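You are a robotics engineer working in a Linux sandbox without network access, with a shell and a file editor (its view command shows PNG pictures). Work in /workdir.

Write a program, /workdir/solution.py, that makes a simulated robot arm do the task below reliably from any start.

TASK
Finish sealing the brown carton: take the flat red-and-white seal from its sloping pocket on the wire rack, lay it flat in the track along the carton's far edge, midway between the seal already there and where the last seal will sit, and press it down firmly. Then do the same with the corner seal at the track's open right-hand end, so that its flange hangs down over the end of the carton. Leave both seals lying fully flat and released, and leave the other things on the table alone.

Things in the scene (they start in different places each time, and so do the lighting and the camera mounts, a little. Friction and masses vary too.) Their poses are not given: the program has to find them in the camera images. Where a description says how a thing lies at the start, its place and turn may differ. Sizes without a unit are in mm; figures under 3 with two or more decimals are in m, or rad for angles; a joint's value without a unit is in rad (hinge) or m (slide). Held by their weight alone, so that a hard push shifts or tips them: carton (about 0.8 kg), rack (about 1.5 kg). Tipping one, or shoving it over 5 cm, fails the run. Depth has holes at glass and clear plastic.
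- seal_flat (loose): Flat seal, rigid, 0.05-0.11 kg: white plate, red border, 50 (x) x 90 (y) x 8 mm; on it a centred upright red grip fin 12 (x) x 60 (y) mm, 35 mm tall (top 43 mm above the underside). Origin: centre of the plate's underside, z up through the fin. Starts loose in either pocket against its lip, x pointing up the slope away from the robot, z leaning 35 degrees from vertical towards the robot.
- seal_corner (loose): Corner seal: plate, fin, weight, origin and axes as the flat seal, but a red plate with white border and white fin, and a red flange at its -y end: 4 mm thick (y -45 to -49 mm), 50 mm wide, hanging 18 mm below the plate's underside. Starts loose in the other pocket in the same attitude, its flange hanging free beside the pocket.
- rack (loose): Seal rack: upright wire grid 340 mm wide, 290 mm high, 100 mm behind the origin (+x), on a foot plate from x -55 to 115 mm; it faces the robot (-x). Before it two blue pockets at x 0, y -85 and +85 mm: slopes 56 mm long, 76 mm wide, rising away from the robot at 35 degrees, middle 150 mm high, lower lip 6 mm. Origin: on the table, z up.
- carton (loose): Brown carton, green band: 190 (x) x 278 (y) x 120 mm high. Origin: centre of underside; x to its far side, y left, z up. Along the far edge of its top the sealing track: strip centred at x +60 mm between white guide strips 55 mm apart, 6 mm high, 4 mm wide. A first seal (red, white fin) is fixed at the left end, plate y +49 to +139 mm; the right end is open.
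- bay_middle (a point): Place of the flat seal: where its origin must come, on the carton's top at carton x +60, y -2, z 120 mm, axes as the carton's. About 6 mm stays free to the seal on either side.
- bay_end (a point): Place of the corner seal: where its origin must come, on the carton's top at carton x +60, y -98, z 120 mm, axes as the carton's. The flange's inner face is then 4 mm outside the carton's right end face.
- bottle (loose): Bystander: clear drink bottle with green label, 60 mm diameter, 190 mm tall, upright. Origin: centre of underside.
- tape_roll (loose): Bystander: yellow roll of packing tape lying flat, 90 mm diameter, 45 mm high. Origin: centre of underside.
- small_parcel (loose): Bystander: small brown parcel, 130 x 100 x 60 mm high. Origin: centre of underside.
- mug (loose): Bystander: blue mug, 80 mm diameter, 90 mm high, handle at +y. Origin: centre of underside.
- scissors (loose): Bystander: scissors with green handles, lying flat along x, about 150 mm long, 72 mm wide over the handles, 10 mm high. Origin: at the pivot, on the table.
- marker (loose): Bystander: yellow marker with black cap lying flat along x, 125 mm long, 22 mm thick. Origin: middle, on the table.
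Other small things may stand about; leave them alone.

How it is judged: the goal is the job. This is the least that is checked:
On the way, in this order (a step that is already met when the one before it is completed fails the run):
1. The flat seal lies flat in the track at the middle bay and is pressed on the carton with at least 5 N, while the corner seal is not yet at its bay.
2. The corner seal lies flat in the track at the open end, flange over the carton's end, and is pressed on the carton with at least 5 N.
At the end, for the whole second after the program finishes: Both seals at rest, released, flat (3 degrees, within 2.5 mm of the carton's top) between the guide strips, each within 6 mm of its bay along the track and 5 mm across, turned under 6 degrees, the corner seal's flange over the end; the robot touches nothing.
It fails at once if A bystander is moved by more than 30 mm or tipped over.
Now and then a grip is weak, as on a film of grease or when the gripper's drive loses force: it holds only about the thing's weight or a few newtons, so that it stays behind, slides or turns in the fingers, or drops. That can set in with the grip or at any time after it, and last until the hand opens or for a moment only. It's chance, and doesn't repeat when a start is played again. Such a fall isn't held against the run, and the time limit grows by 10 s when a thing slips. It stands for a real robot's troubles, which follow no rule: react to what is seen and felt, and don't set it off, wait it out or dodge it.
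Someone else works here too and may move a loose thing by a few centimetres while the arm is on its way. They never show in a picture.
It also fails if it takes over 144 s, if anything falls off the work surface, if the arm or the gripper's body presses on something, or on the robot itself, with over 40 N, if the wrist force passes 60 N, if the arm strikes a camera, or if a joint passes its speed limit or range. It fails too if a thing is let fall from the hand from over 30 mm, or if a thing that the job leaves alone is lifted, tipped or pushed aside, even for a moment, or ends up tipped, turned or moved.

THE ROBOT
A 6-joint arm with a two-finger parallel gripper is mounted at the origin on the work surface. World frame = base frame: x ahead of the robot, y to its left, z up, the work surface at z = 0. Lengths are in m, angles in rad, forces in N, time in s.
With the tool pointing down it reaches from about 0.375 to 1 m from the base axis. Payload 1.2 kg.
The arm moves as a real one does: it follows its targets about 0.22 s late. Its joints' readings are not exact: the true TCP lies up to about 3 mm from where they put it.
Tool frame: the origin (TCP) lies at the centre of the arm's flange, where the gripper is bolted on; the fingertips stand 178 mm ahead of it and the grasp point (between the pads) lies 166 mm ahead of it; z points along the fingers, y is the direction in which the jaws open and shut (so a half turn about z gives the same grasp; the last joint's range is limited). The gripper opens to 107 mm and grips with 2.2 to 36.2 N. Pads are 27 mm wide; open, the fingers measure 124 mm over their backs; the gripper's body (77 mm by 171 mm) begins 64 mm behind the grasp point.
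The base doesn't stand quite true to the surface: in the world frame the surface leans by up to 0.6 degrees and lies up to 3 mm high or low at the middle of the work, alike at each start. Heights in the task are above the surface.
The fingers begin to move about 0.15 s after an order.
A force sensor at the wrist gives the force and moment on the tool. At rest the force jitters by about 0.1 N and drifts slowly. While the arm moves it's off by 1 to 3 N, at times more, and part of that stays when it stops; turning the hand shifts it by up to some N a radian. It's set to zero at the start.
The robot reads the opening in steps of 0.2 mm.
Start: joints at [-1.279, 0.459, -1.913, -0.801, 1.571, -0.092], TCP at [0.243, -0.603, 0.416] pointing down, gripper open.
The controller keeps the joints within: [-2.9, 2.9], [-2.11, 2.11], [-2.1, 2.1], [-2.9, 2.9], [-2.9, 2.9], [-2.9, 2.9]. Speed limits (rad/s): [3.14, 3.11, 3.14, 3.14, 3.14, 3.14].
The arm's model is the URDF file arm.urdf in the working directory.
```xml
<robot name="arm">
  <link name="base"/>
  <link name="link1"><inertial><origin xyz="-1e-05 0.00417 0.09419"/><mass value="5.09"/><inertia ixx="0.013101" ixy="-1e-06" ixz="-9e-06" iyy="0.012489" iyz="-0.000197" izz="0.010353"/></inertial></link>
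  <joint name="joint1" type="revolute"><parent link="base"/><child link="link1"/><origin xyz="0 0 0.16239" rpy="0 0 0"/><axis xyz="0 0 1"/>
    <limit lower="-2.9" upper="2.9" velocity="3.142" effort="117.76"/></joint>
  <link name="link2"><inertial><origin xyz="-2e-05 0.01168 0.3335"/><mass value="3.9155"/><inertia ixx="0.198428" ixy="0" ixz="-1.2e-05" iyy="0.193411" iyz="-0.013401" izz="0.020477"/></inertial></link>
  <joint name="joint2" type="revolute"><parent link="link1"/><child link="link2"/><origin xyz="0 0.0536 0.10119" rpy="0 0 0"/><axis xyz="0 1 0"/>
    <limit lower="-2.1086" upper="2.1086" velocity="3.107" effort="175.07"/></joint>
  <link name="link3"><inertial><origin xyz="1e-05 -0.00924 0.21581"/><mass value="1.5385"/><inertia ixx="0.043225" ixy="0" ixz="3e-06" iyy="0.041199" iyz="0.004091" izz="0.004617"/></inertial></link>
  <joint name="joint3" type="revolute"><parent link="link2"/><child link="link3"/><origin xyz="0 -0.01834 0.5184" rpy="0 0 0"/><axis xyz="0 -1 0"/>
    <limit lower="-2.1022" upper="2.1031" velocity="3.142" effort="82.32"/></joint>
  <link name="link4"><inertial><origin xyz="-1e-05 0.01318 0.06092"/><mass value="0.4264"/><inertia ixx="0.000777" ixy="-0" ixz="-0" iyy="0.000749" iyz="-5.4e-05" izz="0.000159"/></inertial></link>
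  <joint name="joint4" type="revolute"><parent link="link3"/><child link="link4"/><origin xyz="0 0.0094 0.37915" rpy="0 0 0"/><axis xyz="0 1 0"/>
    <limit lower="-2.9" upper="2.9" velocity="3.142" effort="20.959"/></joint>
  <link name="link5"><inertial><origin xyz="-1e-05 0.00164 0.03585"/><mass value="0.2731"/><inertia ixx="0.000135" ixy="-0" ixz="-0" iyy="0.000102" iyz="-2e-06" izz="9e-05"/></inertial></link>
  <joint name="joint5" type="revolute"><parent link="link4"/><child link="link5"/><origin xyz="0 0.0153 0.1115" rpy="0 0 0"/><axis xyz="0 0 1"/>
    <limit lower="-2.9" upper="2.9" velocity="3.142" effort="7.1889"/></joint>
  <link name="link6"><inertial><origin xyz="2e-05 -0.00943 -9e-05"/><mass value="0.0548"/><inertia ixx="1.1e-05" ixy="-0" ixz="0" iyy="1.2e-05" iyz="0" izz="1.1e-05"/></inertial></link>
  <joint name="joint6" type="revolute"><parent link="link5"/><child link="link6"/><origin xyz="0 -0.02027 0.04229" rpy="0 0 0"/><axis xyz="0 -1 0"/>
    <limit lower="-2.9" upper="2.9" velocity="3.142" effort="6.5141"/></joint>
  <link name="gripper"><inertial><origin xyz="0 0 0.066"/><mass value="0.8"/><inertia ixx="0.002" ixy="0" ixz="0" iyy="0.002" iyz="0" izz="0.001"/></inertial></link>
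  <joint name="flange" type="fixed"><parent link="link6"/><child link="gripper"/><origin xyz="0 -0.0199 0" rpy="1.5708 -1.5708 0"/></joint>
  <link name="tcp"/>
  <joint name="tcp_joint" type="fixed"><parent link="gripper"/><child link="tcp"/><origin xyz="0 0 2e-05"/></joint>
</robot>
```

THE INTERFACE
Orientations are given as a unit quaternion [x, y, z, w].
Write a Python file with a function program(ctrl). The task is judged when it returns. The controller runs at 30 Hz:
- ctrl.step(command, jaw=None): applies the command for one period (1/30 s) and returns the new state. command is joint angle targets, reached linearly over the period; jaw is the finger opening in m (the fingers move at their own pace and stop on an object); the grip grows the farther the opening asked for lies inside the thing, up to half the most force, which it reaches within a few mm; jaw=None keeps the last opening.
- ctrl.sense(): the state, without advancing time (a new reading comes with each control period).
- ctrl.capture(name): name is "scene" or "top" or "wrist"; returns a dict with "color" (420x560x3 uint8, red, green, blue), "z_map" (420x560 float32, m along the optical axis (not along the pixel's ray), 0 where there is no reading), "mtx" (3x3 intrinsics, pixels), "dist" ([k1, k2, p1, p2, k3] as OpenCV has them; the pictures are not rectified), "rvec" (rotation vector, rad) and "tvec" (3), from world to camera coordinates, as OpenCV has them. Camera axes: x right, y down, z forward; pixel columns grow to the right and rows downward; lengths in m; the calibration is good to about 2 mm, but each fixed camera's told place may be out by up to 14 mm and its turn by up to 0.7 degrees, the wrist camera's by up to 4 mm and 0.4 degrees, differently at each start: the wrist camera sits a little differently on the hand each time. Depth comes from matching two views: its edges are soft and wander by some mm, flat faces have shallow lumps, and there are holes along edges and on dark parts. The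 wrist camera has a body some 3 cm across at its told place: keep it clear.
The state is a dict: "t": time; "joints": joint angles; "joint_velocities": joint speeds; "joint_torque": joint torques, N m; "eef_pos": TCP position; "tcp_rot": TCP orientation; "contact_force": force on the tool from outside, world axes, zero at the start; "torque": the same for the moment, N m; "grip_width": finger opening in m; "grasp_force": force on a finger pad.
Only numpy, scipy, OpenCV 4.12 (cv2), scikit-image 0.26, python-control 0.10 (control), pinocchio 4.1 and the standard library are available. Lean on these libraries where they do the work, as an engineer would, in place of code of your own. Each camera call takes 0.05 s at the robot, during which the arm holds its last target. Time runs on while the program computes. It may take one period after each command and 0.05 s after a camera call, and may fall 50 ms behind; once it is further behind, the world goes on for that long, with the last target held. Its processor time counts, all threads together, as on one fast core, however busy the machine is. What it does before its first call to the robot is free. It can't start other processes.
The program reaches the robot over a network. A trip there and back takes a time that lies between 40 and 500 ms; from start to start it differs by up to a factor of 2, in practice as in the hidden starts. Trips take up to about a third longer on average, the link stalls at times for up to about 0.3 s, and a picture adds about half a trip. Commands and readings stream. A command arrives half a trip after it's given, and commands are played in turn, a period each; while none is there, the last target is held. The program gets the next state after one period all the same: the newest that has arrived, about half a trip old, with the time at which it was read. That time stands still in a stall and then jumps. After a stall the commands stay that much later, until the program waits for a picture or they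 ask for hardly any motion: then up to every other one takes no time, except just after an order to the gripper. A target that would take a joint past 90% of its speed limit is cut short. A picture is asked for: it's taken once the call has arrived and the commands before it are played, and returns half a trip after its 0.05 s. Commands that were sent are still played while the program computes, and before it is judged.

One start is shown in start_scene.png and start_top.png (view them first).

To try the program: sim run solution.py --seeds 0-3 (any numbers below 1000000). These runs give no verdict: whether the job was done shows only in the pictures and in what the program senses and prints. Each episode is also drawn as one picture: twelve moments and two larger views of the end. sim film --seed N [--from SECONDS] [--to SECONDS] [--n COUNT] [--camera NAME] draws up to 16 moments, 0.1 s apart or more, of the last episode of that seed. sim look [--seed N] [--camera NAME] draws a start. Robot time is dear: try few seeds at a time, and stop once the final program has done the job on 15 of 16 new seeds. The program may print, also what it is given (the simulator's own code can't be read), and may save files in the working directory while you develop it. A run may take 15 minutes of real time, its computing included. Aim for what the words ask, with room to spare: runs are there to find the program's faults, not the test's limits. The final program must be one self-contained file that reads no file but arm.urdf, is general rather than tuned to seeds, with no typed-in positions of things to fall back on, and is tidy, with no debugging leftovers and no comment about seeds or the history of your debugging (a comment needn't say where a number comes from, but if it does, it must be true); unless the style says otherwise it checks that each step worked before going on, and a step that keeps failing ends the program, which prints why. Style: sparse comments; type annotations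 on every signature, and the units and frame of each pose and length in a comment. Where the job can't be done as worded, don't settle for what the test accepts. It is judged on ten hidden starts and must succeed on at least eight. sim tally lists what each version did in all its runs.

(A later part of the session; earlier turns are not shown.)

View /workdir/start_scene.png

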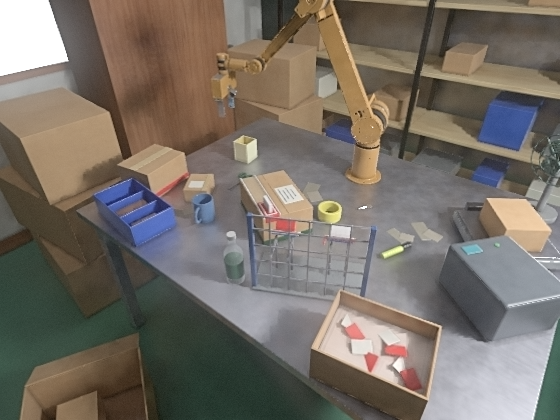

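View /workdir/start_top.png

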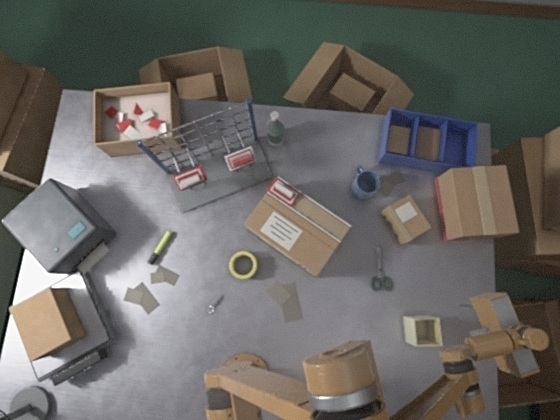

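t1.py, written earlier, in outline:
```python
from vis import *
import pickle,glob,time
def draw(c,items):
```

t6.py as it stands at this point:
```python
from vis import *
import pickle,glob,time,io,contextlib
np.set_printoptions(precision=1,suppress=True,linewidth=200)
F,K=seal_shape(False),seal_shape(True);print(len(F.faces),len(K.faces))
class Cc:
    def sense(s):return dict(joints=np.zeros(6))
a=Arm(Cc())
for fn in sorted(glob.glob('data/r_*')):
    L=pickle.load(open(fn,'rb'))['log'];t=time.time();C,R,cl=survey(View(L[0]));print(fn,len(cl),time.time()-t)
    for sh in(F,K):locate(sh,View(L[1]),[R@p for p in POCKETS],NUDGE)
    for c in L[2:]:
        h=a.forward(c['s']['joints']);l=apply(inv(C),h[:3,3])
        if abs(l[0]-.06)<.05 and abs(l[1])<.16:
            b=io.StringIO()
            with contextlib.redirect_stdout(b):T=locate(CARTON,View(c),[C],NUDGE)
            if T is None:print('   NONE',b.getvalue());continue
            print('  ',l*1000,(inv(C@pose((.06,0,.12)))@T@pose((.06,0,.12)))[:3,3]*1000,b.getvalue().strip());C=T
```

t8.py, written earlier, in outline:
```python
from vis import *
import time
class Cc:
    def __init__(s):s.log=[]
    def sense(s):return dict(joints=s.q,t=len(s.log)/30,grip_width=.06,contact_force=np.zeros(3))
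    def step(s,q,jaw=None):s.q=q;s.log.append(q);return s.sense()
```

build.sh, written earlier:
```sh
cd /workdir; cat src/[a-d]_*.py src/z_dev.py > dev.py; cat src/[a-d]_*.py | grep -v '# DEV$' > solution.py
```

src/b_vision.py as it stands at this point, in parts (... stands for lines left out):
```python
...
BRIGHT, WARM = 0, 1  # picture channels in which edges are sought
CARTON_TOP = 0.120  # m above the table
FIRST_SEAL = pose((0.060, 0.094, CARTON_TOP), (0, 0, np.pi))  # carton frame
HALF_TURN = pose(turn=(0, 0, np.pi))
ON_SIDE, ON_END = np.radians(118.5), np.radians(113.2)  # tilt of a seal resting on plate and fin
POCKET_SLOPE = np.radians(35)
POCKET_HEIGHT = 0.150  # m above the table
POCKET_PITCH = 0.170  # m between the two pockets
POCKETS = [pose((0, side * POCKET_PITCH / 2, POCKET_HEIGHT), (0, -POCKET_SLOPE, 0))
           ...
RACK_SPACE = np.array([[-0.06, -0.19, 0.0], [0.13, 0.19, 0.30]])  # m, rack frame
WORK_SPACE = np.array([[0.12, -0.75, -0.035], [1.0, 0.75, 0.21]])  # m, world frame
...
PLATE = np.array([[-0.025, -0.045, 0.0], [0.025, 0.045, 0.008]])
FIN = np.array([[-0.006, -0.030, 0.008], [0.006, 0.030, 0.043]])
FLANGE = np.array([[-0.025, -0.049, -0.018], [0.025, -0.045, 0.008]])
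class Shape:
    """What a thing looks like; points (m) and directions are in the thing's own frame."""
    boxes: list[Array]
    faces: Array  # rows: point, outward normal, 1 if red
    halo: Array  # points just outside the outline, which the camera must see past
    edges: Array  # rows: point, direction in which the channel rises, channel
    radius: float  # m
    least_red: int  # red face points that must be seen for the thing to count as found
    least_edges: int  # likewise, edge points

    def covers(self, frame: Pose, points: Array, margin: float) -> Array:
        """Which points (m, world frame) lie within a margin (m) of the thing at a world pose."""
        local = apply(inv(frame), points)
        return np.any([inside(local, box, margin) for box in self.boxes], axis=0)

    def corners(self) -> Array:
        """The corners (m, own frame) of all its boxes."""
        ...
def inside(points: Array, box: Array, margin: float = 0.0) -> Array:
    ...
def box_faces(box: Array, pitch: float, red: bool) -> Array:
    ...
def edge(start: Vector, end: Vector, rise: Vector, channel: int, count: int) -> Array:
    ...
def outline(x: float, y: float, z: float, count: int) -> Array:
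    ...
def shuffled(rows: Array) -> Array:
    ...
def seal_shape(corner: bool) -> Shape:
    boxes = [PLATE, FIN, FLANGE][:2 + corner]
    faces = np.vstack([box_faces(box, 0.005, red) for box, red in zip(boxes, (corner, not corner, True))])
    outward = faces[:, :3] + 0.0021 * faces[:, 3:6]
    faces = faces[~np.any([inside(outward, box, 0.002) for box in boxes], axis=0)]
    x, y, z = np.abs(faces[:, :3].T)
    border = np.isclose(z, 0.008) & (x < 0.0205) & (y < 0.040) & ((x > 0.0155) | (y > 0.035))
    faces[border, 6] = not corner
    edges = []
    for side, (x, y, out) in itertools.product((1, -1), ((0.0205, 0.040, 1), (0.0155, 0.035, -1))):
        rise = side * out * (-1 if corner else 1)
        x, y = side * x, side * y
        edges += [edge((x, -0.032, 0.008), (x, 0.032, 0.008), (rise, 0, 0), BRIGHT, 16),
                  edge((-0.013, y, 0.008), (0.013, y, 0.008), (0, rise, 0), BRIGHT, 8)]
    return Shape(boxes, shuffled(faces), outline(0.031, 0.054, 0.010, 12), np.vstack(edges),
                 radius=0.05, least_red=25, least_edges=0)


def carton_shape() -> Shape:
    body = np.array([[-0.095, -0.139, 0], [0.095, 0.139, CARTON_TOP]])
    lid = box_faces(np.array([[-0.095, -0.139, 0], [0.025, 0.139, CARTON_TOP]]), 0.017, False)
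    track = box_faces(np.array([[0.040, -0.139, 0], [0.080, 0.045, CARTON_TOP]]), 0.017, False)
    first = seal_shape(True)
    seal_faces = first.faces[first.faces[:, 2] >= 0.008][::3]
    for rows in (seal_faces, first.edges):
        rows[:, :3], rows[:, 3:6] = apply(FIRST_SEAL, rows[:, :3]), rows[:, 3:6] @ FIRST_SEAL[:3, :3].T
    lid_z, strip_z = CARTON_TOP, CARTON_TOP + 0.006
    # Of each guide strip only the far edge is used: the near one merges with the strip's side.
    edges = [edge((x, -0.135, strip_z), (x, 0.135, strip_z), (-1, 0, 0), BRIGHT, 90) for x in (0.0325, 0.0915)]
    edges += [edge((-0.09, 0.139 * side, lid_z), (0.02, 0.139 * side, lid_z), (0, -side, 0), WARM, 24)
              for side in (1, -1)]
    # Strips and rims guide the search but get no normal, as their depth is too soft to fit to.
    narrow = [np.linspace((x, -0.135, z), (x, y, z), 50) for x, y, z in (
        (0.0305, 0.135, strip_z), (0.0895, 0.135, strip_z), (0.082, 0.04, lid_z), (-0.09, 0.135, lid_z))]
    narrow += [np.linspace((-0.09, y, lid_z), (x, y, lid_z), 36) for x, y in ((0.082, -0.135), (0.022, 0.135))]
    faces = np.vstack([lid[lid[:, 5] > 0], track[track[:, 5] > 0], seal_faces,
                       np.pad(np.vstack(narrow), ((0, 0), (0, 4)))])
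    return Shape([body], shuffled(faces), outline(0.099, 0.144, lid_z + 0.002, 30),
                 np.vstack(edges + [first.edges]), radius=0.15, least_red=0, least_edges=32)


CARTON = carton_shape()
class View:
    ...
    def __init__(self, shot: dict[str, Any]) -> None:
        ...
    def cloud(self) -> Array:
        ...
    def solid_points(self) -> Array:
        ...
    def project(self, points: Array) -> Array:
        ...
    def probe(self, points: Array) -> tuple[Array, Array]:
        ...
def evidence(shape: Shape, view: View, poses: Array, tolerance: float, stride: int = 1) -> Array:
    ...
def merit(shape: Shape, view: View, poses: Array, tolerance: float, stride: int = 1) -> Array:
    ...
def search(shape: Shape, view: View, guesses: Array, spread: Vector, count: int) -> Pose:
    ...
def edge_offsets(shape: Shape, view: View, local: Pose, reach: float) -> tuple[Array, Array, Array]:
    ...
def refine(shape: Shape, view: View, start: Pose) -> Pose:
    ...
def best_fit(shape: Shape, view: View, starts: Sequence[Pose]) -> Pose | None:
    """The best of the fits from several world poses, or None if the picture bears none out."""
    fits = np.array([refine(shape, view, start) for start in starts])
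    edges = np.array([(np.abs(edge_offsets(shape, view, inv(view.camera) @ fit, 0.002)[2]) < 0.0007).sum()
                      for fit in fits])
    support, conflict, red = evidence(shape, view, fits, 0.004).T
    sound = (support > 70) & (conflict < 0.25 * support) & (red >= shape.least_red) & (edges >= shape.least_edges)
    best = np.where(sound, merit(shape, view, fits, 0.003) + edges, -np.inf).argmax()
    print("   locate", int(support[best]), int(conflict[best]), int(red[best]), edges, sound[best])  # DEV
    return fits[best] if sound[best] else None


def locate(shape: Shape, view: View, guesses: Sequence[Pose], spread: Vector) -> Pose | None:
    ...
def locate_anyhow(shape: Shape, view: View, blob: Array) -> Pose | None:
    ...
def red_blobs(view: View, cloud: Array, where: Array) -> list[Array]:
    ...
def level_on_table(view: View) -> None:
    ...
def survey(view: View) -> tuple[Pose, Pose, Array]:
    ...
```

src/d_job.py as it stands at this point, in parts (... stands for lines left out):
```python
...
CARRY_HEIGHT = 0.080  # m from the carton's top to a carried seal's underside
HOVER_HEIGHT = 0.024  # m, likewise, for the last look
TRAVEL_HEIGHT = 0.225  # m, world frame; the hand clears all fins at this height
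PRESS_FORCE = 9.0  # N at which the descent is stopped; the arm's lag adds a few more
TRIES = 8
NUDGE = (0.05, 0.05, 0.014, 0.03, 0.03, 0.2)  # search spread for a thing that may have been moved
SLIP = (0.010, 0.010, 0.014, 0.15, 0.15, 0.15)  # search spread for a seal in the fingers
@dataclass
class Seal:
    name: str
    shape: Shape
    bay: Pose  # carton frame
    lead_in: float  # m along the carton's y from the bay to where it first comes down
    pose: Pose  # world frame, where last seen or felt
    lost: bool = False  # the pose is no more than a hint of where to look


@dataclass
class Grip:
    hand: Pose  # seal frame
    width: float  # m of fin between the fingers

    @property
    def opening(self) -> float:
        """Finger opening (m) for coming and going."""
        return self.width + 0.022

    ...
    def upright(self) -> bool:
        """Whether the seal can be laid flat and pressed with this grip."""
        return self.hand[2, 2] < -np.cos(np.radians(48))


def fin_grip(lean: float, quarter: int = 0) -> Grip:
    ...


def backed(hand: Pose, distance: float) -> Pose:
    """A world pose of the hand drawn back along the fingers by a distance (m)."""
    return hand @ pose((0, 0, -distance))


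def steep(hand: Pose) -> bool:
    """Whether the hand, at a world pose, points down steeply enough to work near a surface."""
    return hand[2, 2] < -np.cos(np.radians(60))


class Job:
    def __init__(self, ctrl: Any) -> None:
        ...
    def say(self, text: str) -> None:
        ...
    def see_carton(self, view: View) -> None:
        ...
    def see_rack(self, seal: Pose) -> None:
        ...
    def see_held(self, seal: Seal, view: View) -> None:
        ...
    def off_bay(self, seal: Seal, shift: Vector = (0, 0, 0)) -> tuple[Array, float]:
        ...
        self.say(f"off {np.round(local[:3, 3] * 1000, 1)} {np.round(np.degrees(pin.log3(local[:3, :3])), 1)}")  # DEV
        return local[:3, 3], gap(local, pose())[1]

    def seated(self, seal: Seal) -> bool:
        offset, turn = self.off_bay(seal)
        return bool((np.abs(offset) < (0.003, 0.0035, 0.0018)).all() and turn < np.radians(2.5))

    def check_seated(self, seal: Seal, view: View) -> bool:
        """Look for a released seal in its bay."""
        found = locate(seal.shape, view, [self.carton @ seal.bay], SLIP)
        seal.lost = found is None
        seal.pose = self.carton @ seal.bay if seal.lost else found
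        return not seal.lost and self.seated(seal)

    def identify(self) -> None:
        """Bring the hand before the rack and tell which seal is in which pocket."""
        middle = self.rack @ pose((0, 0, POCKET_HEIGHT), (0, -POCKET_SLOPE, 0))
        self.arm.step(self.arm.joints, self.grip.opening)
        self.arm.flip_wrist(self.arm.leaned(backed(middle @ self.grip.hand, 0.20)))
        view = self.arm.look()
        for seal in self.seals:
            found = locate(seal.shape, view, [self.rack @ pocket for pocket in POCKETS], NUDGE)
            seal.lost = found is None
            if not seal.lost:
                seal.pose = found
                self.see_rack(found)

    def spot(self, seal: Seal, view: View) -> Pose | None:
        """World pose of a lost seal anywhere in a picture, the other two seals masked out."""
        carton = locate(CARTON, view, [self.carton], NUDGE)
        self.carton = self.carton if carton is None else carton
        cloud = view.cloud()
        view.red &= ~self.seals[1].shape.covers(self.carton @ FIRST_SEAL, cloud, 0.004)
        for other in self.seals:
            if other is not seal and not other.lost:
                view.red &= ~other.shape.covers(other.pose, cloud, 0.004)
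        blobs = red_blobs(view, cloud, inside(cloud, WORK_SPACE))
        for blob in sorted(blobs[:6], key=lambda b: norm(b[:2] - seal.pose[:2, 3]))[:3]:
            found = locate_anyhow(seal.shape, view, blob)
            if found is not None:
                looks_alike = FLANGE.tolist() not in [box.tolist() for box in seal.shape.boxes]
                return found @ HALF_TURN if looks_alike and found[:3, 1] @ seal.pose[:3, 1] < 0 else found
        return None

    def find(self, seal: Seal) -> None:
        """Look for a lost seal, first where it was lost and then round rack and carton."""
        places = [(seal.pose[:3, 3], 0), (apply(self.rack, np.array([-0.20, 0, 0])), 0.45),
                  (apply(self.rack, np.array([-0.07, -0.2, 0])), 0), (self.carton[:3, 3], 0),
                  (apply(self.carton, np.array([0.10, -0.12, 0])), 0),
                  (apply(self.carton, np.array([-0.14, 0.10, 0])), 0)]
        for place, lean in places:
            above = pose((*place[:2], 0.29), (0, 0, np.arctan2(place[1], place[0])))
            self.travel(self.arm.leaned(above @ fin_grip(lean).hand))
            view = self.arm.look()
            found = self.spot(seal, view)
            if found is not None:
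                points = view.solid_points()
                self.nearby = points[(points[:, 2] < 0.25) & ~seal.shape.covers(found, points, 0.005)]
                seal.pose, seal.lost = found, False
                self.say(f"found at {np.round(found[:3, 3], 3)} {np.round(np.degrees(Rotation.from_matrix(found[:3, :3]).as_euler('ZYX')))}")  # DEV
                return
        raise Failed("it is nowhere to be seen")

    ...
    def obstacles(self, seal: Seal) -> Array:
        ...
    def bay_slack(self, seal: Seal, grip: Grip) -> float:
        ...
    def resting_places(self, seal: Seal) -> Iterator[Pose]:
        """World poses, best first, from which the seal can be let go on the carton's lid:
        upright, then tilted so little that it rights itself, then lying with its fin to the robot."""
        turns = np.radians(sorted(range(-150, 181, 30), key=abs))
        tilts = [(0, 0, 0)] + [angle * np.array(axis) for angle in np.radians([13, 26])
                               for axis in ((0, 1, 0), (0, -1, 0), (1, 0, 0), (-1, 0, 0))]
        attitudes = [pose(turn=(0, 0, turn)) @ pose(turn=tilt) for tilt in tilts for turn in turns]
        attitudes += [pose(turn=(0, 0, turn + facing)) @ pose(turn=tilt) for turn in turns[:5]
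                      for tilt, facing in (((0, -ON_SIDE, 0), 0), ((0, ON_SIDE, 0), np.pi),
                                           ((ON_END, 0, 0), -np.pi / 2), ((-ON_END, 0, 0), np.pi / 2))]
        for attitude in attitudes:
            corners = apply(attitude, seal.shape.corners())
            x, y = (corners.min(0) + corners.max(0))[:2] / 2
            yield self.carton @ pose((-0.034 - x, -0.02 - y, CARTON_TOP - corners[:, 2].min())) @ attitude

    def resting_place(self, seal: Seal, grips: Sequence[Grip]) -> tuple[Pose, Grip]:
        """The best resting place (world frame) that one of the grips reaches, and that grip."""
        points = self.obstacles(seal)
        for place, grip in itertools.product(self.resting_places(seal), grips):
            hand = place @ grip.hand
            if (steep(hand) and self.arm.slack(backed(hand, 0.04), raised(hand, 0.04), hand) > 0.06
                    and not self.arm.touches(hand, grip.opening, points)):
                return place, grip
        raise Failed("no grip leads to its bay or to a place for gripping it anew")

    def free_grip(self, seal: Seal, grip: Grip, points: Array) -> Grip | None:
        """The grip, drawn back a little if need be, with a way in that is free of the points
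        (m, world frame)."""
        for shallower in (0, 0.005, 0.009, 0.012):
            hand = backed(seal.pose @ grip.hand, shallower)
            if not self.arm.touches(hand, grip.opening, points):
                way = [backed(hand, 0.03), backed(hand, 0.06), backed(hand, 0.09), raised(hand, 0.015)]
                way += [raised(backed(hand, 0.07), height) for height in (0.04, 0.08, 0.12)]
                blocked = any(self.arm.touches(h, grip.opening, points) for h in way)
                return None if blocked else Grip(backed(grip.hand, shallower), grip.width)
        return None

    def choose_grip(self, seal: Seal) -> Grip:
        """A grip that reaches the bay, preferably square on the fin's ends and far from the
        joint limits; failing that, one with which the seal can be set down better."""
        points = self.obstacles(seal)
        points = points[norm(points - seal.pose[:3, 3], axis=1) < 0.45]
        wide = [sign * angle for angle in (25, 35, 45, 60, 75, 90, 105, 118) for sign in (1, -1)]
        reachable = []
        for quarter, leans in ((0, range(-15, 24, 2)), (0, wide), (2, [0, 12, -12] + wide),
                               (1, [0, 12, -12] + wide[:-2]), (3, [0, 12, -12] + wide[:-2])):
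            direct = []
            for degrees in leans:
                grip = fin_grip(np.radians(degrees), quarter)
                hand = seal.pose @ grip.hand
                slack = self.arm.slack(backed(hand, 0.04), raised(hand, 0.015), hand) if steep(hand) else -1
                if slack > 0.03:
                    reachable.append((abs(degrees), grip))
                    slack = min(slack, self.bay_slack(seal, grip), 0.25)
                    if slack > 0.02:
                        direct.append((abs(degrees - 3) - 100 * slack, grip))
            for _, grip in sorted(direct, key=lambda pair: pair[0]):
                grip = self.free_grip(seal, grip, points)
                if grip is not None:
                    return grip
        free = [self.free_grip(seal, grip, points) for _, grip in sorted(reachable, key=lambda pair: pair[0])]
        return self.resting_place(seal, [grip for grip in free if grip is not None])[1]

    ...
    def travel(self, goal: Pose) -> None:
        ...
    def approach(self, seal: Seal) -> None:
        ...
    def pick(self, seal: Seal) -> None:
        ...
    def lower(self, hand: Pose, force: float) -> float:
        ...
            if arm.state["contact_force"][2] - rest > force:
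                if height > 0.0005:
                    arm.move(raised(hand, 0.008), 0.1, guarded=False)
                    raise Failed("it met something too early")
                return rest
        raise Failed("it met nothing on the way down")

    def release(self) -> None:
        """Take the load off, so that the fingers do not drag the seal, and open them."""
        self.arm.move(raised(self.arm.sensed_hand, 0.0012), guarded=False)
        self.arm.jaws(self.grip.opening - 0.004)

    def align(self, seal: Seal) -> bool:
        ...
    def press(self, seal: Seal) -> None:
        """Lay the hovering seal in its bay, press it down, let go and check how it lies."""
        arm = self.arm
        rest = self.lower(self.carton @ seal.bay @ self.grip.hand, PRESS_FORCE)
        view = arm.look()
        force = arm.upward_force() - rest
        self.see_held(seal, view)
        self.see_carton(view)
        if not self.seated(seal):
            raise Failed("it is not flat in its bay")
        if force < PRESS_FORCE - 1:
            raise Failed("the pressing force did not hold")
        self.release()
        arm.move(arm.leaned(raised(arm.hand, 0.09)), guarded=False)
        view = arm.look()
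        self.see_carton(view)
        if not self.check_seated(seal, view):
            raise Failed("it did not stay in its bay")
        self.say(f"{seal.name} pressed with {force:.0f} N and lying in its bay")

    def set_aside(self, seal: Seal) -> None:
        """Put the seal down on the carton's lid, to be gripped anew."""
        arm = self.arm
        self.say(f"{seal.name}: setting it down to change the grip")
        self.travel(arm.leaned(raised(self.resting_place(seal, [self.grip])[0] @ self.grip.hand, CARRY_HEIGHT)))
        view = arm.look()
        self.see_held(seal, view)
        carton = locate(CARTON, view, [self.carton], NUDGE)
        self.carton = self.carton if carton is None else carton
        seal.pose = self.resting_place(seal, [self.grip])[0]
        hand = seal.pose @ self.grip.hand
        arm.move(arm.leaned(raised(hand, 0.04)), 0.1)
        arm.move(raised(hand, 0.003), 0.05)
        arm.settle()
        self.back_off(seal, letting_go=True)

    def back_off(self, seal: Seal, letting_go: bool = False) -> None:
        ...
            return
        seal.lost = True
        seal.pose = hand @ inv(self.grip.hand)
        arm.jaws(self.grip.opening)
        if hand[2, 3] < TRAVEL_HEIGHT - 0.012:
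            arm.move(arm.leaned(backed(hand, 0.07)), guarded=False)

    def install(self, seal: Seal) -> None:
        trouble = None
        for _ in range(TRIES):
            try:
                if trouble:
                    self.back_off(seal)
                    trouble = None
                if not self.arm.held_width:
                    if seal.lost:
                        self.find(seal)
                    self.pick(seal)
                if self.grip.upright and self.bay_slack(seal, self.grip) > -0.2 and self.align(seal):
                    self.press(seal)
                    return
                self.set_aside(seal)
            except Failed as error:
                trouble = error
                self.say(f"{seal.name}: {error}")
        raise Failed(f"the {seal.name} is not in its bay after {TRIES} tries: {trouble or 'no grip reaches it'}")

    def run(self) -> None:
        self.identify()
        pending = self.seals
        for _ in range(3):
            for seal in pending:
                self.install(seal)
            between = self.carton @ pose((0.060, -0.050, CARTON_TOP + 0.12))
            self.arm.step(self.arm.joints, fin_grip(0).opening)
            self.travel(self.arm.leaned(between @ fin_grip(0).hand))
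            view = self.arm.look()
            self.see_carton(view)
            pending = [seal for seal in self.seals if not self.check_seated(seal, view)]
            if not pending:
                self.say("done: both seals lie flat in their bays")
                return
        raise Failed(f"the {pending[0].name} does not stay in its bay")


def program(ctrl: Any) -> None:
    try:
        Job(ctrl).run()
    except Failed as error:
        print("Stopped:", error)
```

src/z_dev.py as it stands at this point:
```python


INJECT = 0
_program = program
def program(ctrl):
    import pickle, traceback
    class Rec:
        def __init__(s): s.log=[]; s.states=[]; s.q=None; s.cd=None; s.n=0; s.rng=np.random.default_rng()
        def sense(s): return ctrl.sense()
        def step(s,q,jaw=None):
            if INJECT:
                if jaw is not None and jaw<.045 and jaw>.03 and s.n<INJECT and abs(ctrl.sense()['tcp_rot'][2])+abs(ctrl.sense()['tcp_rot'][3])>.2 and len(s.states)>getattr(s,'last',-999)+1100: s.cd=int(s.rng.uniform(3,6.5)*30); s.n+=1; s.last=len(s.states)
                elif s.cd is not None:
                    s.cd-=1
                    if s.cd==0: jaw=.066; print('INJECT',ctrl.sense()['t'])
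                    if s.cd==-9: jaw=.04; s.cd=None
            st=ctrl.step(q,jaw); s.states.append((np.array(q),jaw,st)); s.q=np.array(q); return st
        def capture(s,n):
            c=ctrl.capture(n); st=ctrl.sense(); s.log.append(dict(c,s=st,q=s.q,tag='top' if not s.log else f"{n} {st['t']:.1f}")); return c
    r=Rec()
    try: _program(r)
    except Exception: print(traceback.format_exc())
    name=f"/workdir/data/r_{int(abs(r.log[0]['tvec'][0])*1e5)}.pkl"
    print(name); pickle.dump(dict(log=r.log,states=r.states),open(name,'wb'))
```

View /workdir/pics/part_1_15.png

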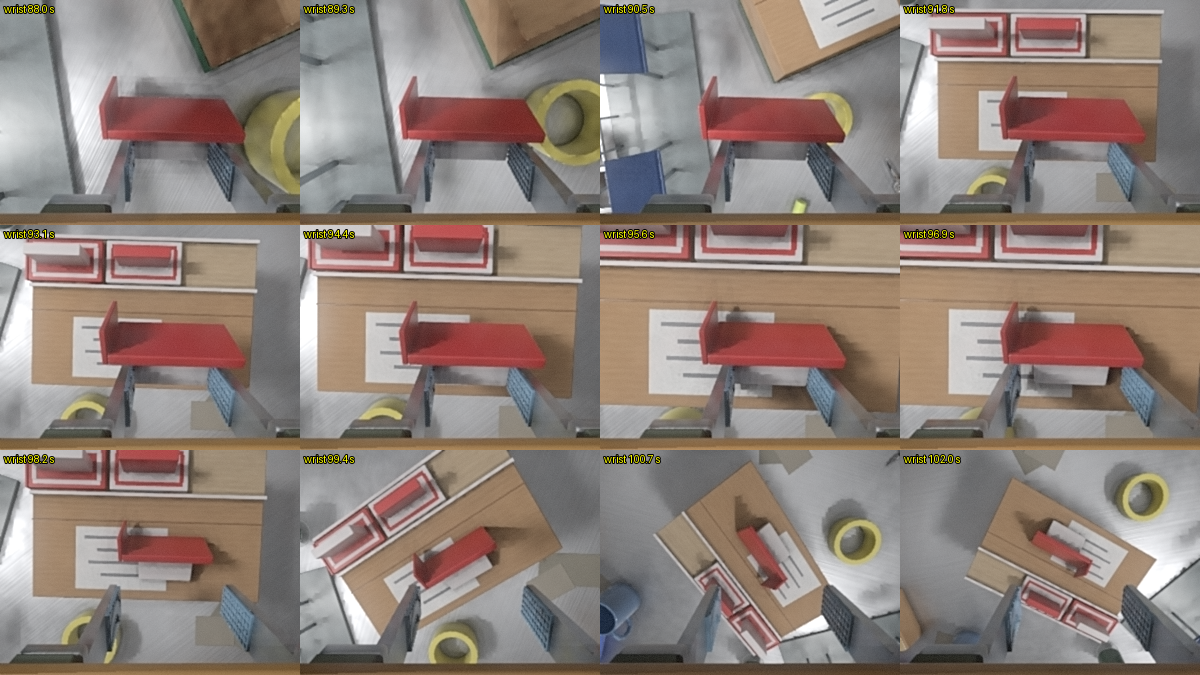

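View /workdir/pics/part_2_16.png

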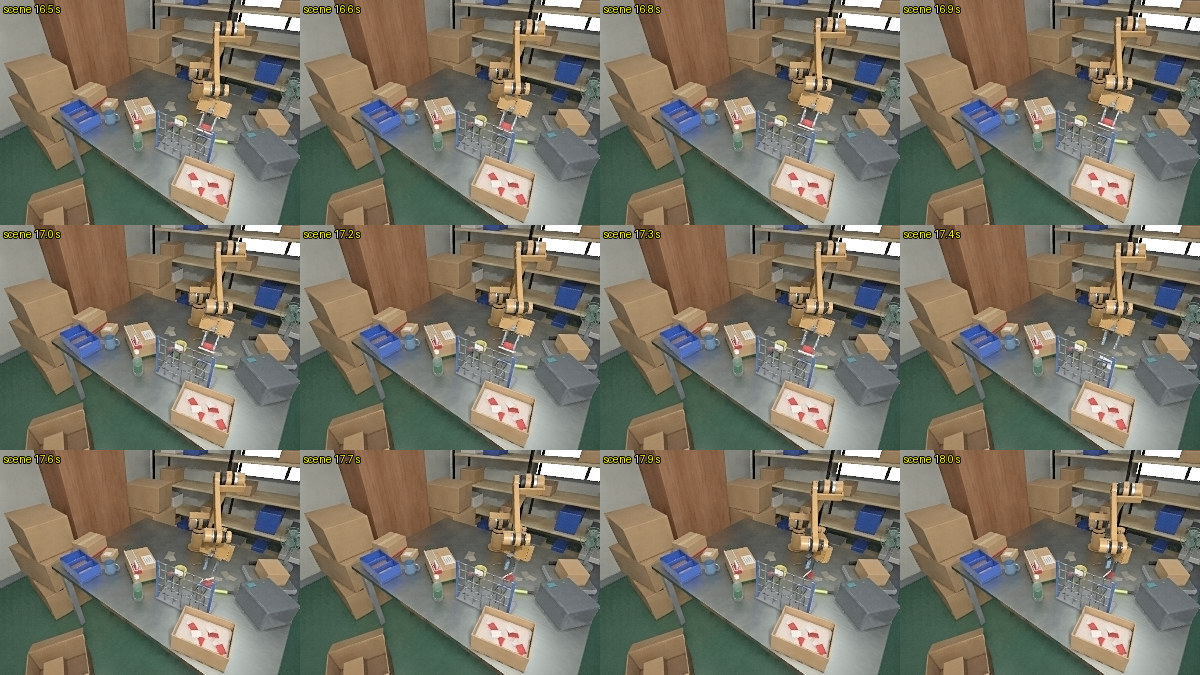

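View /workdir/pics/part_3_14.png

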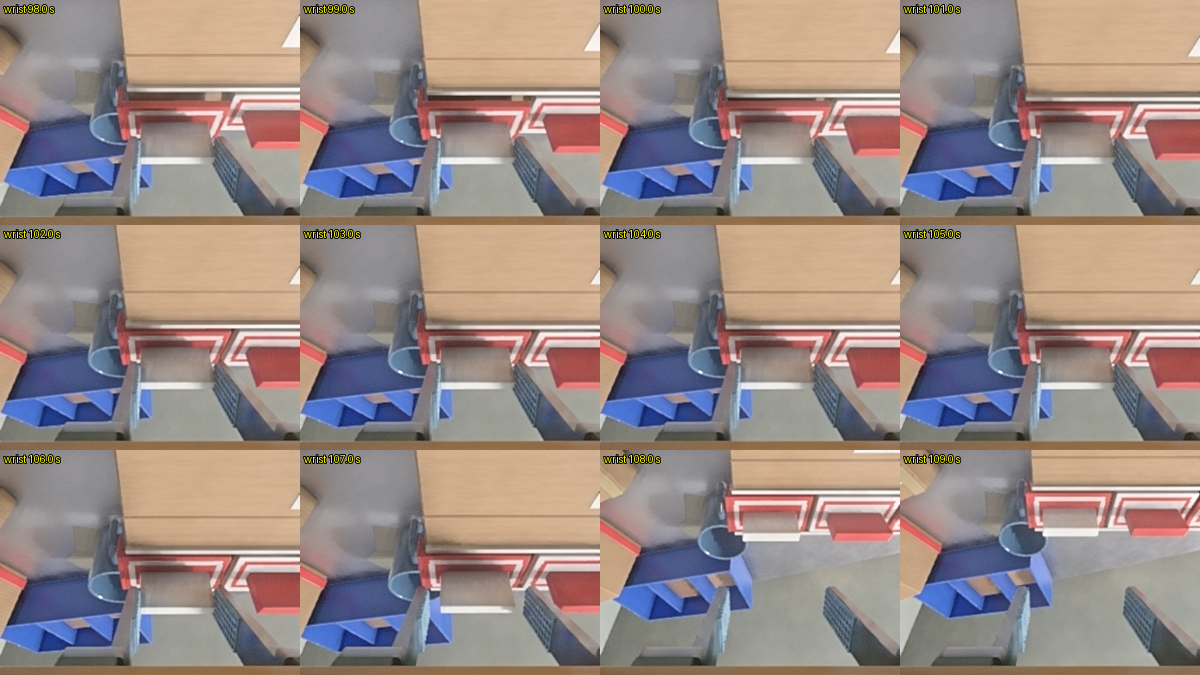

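```bash
cd /workdir; cp dev.py vis.py; cat > t9.py <<'E'
from t1 import *
L=pickle.load(open('data/r_9588.pkl','rb'))['log']
i=[k for k,c in enumerate(L) if 104<c['s']['t']<113];print([L[k]['tag'] for k in i])
C,R,_=survey(View(L[0]));C=locate(CARTON,View(L[i[-1]]),[C],NUDGE);print(f(C))
ims=[]
for k in [i[0]-3,i[0],i[1],i[2]]:
    v=View(L[k]);C2=locate(CARTON,v,[C],NUDGE);print(f(C2));S=locate(K,v,[C2@pose((.06,-.098,.12))],SLIP)
    for st in(C,search(CARTON,v,np.array([C]),NUDGE,2500)):
        T=refine(CARTON,v,st);print('   ',f(T),evidence(CARTON,v,T[None],.003))
    ims.append(draw(L[k],[(CARTON,C2),(K,S)]))
cv2.imwrite('m.png',np.vstack([np.hstack(ims[:2]),np.hstack(ims[2:])]))
E
python3 t9.py
```

View /workdir/m.png

```text
644 734 527
['wrist 104.8', 'wrist 108.7', 'wrist 112.2']
   locate 216 9 16 [108 115 101 167] True
[ 611.0065 -169.1578   -3.1728] [-20.9901   0.8693  -0.5035]
   locate 152 2 0 [84 77 84 84] True
[ 611.7224 -168.108    -2.6992] [-21.2137   0.368   -0.4898]
   locate 74 223 0 [23 16 22  0] False
    [ 611.7221 -168.1085   -2.6993] [-21.2139   0.3681  -0.4901] [[150.5424   4.1658   0.    ]]
    [ 611.7222 -168.1095   -2.6999] [-21.2142   0.368   -0.4906] [[150.5418   4.1669   0.    ]]
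   locate 81 2 0 [54 46 54 44] True
[ 611.887  -167.7193   -2.9835] [-21.1414   0.2135  -0.4464]
   locate 236 19 87 [62 36 41 62] True
    [ 612.0229 -167.7684   -2.9887] [-21.1368   0.1247  -0.4413] [[81.0268  2.612   0.    ]]
    [ 556.8847 -146.8282   -2.9508] [-21.4878   0.5043  -0.7197] [[99.3953 19.9212  0.    ]]
   locate 80 3 0 [72 74 72 15] True
[ 611.4625 -168.2256   -2.6005] [-21.1343   0.4778  -0.513 ]
   locate 236 43 91 [63 37 39 63] True
    [ 611.4718 -168.2469   -2.6142] [-21.1409   0.4737  -0.5227] [[79.6158  3.3005  0.    ]]
    [ 561.6505 -139.0696    1.2642] [-24.7669   3.0872  -0.0688] [[69.0686  5.0841  0.    ]]
   locate 216 9 16 [167 147 167 167] True
[ 611.0047 -169.1574   -3.1722] [-20.9902   0.8703  -0.5038]
   locate 250 43 110 [59 40 59 59] True
    [ 611.0047 -169.1574   -3.1722] [-20.9902   0.8703  -0.5038] [[210.8748  10.8606  16.7184]]
    [ 611.0047 -169.1574   -3.1722] [-20.9902   0.8703  -0.5038] [[210.8748  10.8606  16.7184]]
```

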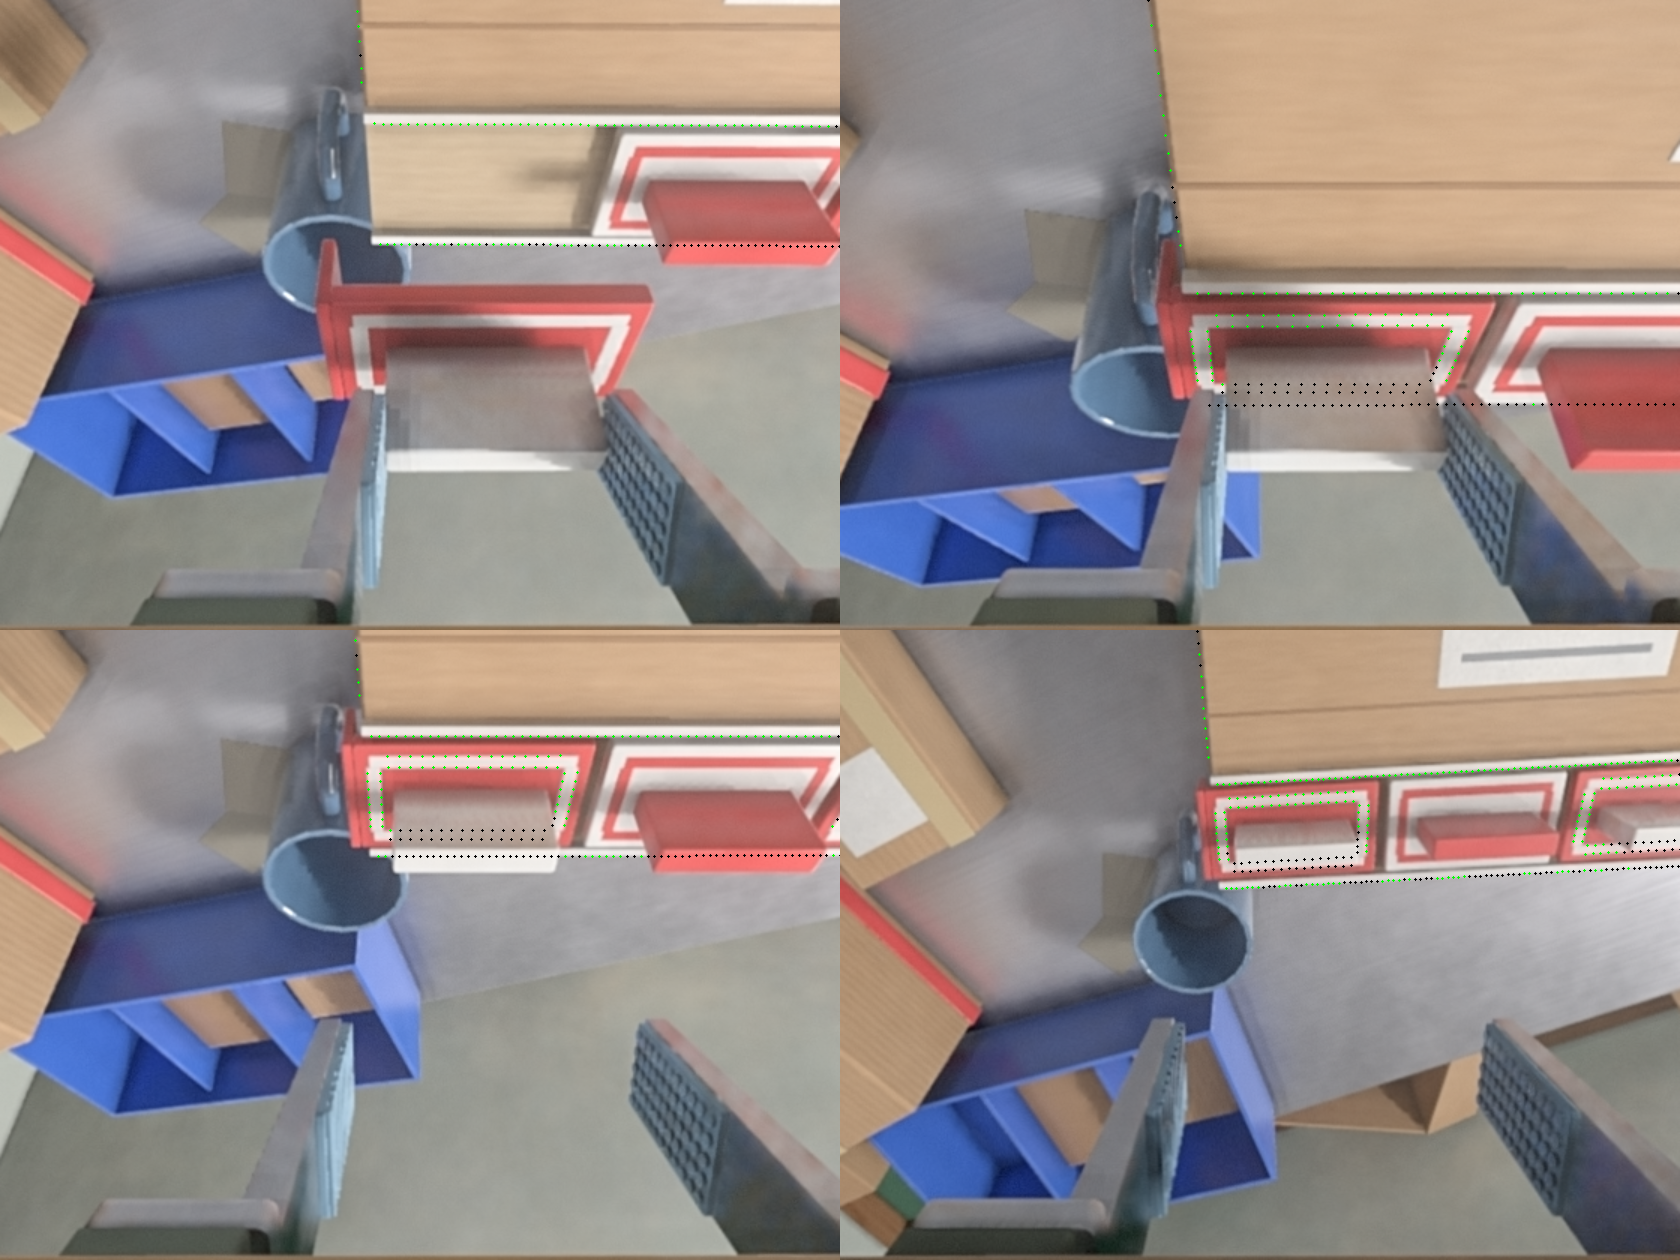

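```bash
cd /workdir; cat > ed.py <<'E'
def edit(f,*pairs):
    s=open(f).read()
    for a,b in pairs:
        if isinstance(a,tuple):
            i=s.index(a[0]);j=s.index(a[1],i);s=s[:i]+b+s[j:]
        else:
            assert s.count(a)==1,a
            s=s.replace(a,b)
    open(f,'w').write(s)
E
python3 - <<'E'
from ed import edit
edit('src/b_vision.py',
('''    least_edges: int  # likewise, edge points
''','''    least_edges: int  # likewise, edge points
    most_conflict: float  # likewise, the most conflict there may be as a share of the support
'''),
("outline(0.031, 0.054, 0.010, 12)","outline(0.031, 0.054, 0.013, 12)"),
("least_red=25, least_edges=0)","least_red=15, least_edges=0, most_conflict=0.25)"),
("least_red=0, least_edges=32)","least_red=0, least_edges=32, most_conflict=0.14)"),
("    sound = (support > 70) & (conflict < 0.4 * support) & (red >= shape.least_red) & (edges >= shape.least_edges)\n".replace('0.4','0.25'),
"""    sound = ((support > 60) & (conflict < shape.most_conflict * support)
             & (red >= shape.least_red) & (edges >= shape.least_edges))
"""),
("merit(shape, view, fits, 0.003) + edges, -np.inf","merit(shape, view, fits, 0.003) + edges - 2 * conflict, -np.inf"))
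edit('src/d_job.py',
('''    lost: bool = False  # the pose is no more than a hint of where to look
''','''    lost: bool = False  # the pose is no more than a hint of where to look
    laid: bool = False  # pressed down and last seen in its bay

    @property
    def flanged(self) -> bool:
        return bool(self.shape.corners()[:, 2].min() < 0)
'''),
(("def steep(","class Job"),'''def slant(hand: Pose) -> float:
    """Angle (rad) between a hand's fingers and straight down in the pose's parent frame."""
    return float(np.arccos(np.clip(-hand[2, 2], -1, 1)))


'''),
("return self.hand[2, 2] < -np.cos(np.radians(48))","return slant(self.hand) < np.radians(48)"),
(("    def check_seated","    def identify"),'''    def inspect(self) -> None:
        """Check from above that the seals laid so far lie in their bays."""
        self.grip = fin_grip(0)
        self.arm.step(self.arm.joints, self.grip.opening)
        self.travel(self.arm.leaned(self.carton @ pose((0.055, -0.045, CARTON_TOP + 0.10)) @ self.grip.hand))
        view = self.arm.look()
        self.see_carton(view)
        for seal in self.seals:
            if seal.laid:
                found = locate(seal.shape, view, [self.carton @ seal.bay], SLIP)
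                seal.lost = found is None
                seal.pose = self.carton @ seal.bay if seal.lost else found
                seal.laid = not seal.lost and self.seated(seal)
                self.say(f"{seal.name}: " + ("lies flat in its bay" if seal.laid else "is not in its bay"))

'''),
(("                looks_alike =","        return None"),'''                # The flat seal looks the same turned half round: take the turn nearer the last one.
                return found if seal.flanged or found[:3, 1] @ seal.pose[:3, 1] > 0 else found @ HALF_TURN
'''),
(("        places = [(seal.pose","            self.travel(self.arm.leaned(above"),'''        there = seal.pose[:3, 3]
        inward = -there / norm(there[:2])
        stations = [(there + 0.03 * inward, 0), (there + 0.18 * inward, 0)]  # place (m, world frame), lean (rad)
        stations += [(apply(frame, np.array([x, y, 0])), lean) for frame, x, y, lean in (
            (self.rack, -0.22, 0, 0.45), (self.rack, -0.10, 0.15, 0), (self.rack, -0.07, -0.2, 0),
            (self.carton, -0.17, 0, 0), (self.carton, 0.02, 0, 0), (self.carton, 0.10, -0.14, 0))]
        for place, lean in stations:
            above = pose((*place[:2], 0.29), (0, 0, np.arctan2(place[1], place[0])))
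'''),
(("        tilts = [(0, 0, 0)] +","        for attitude in attitudes"),'''        standing = pose(turn=(-np.arctan2(0.018, 0.090) * seal.flanged, 0, 0))
        tilts = [(0, 0, 0)] + [angle * np.array(axis) for angle in np.radians([13, 26, 35])
                               for axis in ((0, 1, 0), (0, -1, 0), (1, 0, 0), (-1, 0, 0))]
        attitudes = [pose(turn=(0, 0, turn)) @ pose(turn=tilt) @ standing for tilt in tilts for turn in turns]
        attitudes += [pose(turn=(0, 0, np.radians(turn) + facing)) @ pose(turn=tilt) for turn in (60, -60, 90, -90)
                      for tilt, facing in (((0, -ON_SIDE, 0), 0), ((0, ON_SIDE, 0), np.pi),
                                           ((ON_END, 0, 0), -np.pi / 2), ((-ON_END, 0, 0), np.pi / 2))]
'''),
("then lying with its fin to the robot.","then lying but easier to reach."),
("if (steep(hand) and self.arm.slack(backed(hand, 0.04), raised(hand, 0.04), hand) > 0.06\n","if (slant(hand) < np.radians(72) and self.arm.slack(raised(hand, 0.04), hand) > 0.06\n"),
("""                slack = self.arm.slack(backed(hand, 0.04), raised(hand, 0.015), hand) if steep(hand) else -1
""","""                if slant(hand) > np.radians(60):
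                    continue
                slack = self.arm.slack(backed(hand, 0.04), raised(hand, 0.015), hand)
"""),
("(25, 35, 45, 60, 75, 90, 105, 118)","(25, 35, 45, 60, 72, 82, 92, 104, 118)"),
(("        self.release()\n","    def set_aside"),'''        self.say(f"{seal.name}: pressed down with {force:.0f} N")
        arm.move(raised(arm.sensed_hand, 0.0012), guarded=False)  # under load the fingers would drag it
        arm.jaws(self.grip.opening - 0.004)
        seal.laid = True
        arm.move(arm.leaned(raised(arm.hand, 0.05)), guarded=False)

'''),
(("    def release(","    def align"),""),
("press it down, let go and check how it lies.","press it down and let go."),
(("    def install(","def program"),'''    def install(self, seal: Seal) -> None:
        """Carry on with a seal from wherever it is, in the hand or not."""
        if not self.arm.held_width:
            if seal.lost:
                self.find(seal)
            self.pick(seal)
        if self.grip.upright and self.bay_slack(seal, self.grip) > -0.5 and self.align(seal):
            self.press(seal)
        else:
            self.set_aside(seal)

    def run(self) -> None:
        self.identify()
        seal, trouble = self.seals[0], None
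        for _ in range(TRIES):
            try:
                if trouble and not seal.laid:
                    self.back_off(seal)
                trouble = None
                if not seal.laid:
                    self.install(seal)
                if seal.laid:
                    self.inspect()
                    if all(other.laid for other in self.seals):
                        return
                    seal = next(other for other in self.seals if not other.laid)
            except Failed as error:
                trouble = error
                self.say(f"{seal.name}: {error}")
        raise Failed(f"too many tries; {seal.name}: {trouble or 'not in its bay yet'}")


'''),
("TRIES = 8","TRIES = 10"),
("        Job(ctrl).run()\n","        Job(ctrl).run()\n        print(\"Done: both seals are pressed down and lie flat in their bays.\")\n"))
edit('src/z_dev.py',
("""        def capture(s,n):
""","""        def capture(s,n):
            if ctrl.sense()['t']>134 and not hasattr(s,'d'): s.d=1; dump()
"""),
(("    r=Rec()","    name=f"),"""    r=Rec()
    def dump():
    """),
("    print(name); pickle.dump(dict(log=r.log,states=r.states),open(name,'wb'))","""        print(name); pickle.dump(dict(log=r.log,states=r.states),open(name,'wb'))
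    try: _program(r)
    except Exception: print(traceback.format_exc())
    dump()"""))
E
tail -12 src/z_dev.py; sh build.sh; cp dev.py vis.py; python3 t6.py > o.txt; grep -c True o.txt; grep -E "NONE|False" o.txt; python3 t9.py | grep locate
cat > t10.py <<'E'
# offline: which fallen attitudes can be recovered, and in how many grips
from t8 import *
import collections,io,contextlib
res=collections.Counter();T=[]
tab=np.array([(x,y,0) for x in np.arange(-.2,.2,.004) for y in np.arange(-.2,.2,.004)])
for n in range(90):
    rack=pose((rng.uniform(.5,.66),rng.uniform(.16,.24),0),(0,0,rng.uniform(-.1,.5)))
    carton=pose((rng.uniform(.45,.62),rng.uniform(-.28,-.18),0),(0,0,rng.uniform(-.7,-.3)))
    j=mk(rack,carton);s=j.seals[n%2];kind=('up','side','end')[n%3]
    st=pose(turn=(-np.arctan2(.018,.09)*s.flanged,0,0))
    A=pose(turn=(0,0,rng.uniform(-3.14,3.14) if n%4==0 else rng.normal(0,.5)))@{'up':st,'side':pose(turn=(0,ON_SIDE*rng.choice([-1,-1,1]),0)),'end':pose(turn=(-ON_END,0,0))}[kind]
    p=apply(rack,np.array([rng.uniform(-.22,-.08),rng.uniform(-.15,.1),0]));p[2]=-apply(A,s.shape.corners())[:,2].min()
    s.pose=pose(p)@A;j.nearby=tab+p*(1,1,0);out='fail'
    for k in range(3):
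        try:
            t=time.time();g=j.choose_grip(s);T.append(time.time()-t)
        except Failed as e:T.append(time.time()-t);out=f'nogrip{k}';break
        if j.bay_slack(s,g)>.012:out=k+1;break
        j.nearby=np.empty((0,3));P=j.resting_place(s,[g])[0]
        if P[2,2]>.5:P=pose(P[:3,3]*(1,1,0)+(0,0,.12+.009*s.flanged),(0,0,heading(P)))@st
        s.pose=P;j.nearby=tab*.4+P[:3,3]*(1,1,0)+(0,0,.12)
    res[kind,out]+=1
print(sorted(res.items(),key=str),np.mean(T),np.max(T))
E
python3 t10.py
```

```text
                    if s.cd==-9: jaw=.04; s.cd=None
            st=ctrl.step(q,jaw); s.states.append((np.array(q),jaw,st)); s.q=np.array(q); return st
        def capture(s,n):
            if ctrl.sense()['t']>134 and not hasattr(s,'d'): s.d=1; dump()
            c=ctrl.capture(n); st=ctrl.sense(); s.log.append(dict(c,s=st,q=s.q,tag='top' if not s.log else f"{n} {st['t']:.1f}")); return c
    r=Rec()
    def dump():
        name=f"/workdir/data/r_{int(abs(r.log[0]['tvec'][0])*1e5)}.pkl"
        print(name); pickle.dump(dict(log=r.log,states=r.states),open(name,'wb'))
    try: _program(r)
    except Exception: print(traceback.format_exc())
    dump()
128
   NONE    locate 151 34 0 [67 65 61 43] False
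   locate 216 9 16 [108 115 101 167] True
   locate 152 2 0 [84 77 84 84] True
   locate 84 220 0 [23 16 22  0] False
   locate 81 2 0 [54 46 54 44] True
   locate 237 17 87 [62 36 41 62] True
   locate 80 3 0 [72 74 72 15] True
   locate 244 36 91 [63 37 39 63] True
   locate 216 9 16 [167 147 167 167] True
   locate 262 36 110 [59 40 59 59] True
[(('end', 'nogrip0'), 12), (('end', 2), 18), (('side', 'nogrip0'), 10), (('side', 2), 15), (('side', 3), 5), (('up', 1), 30)] 0.04672705320487345 0.24218034744262695
```

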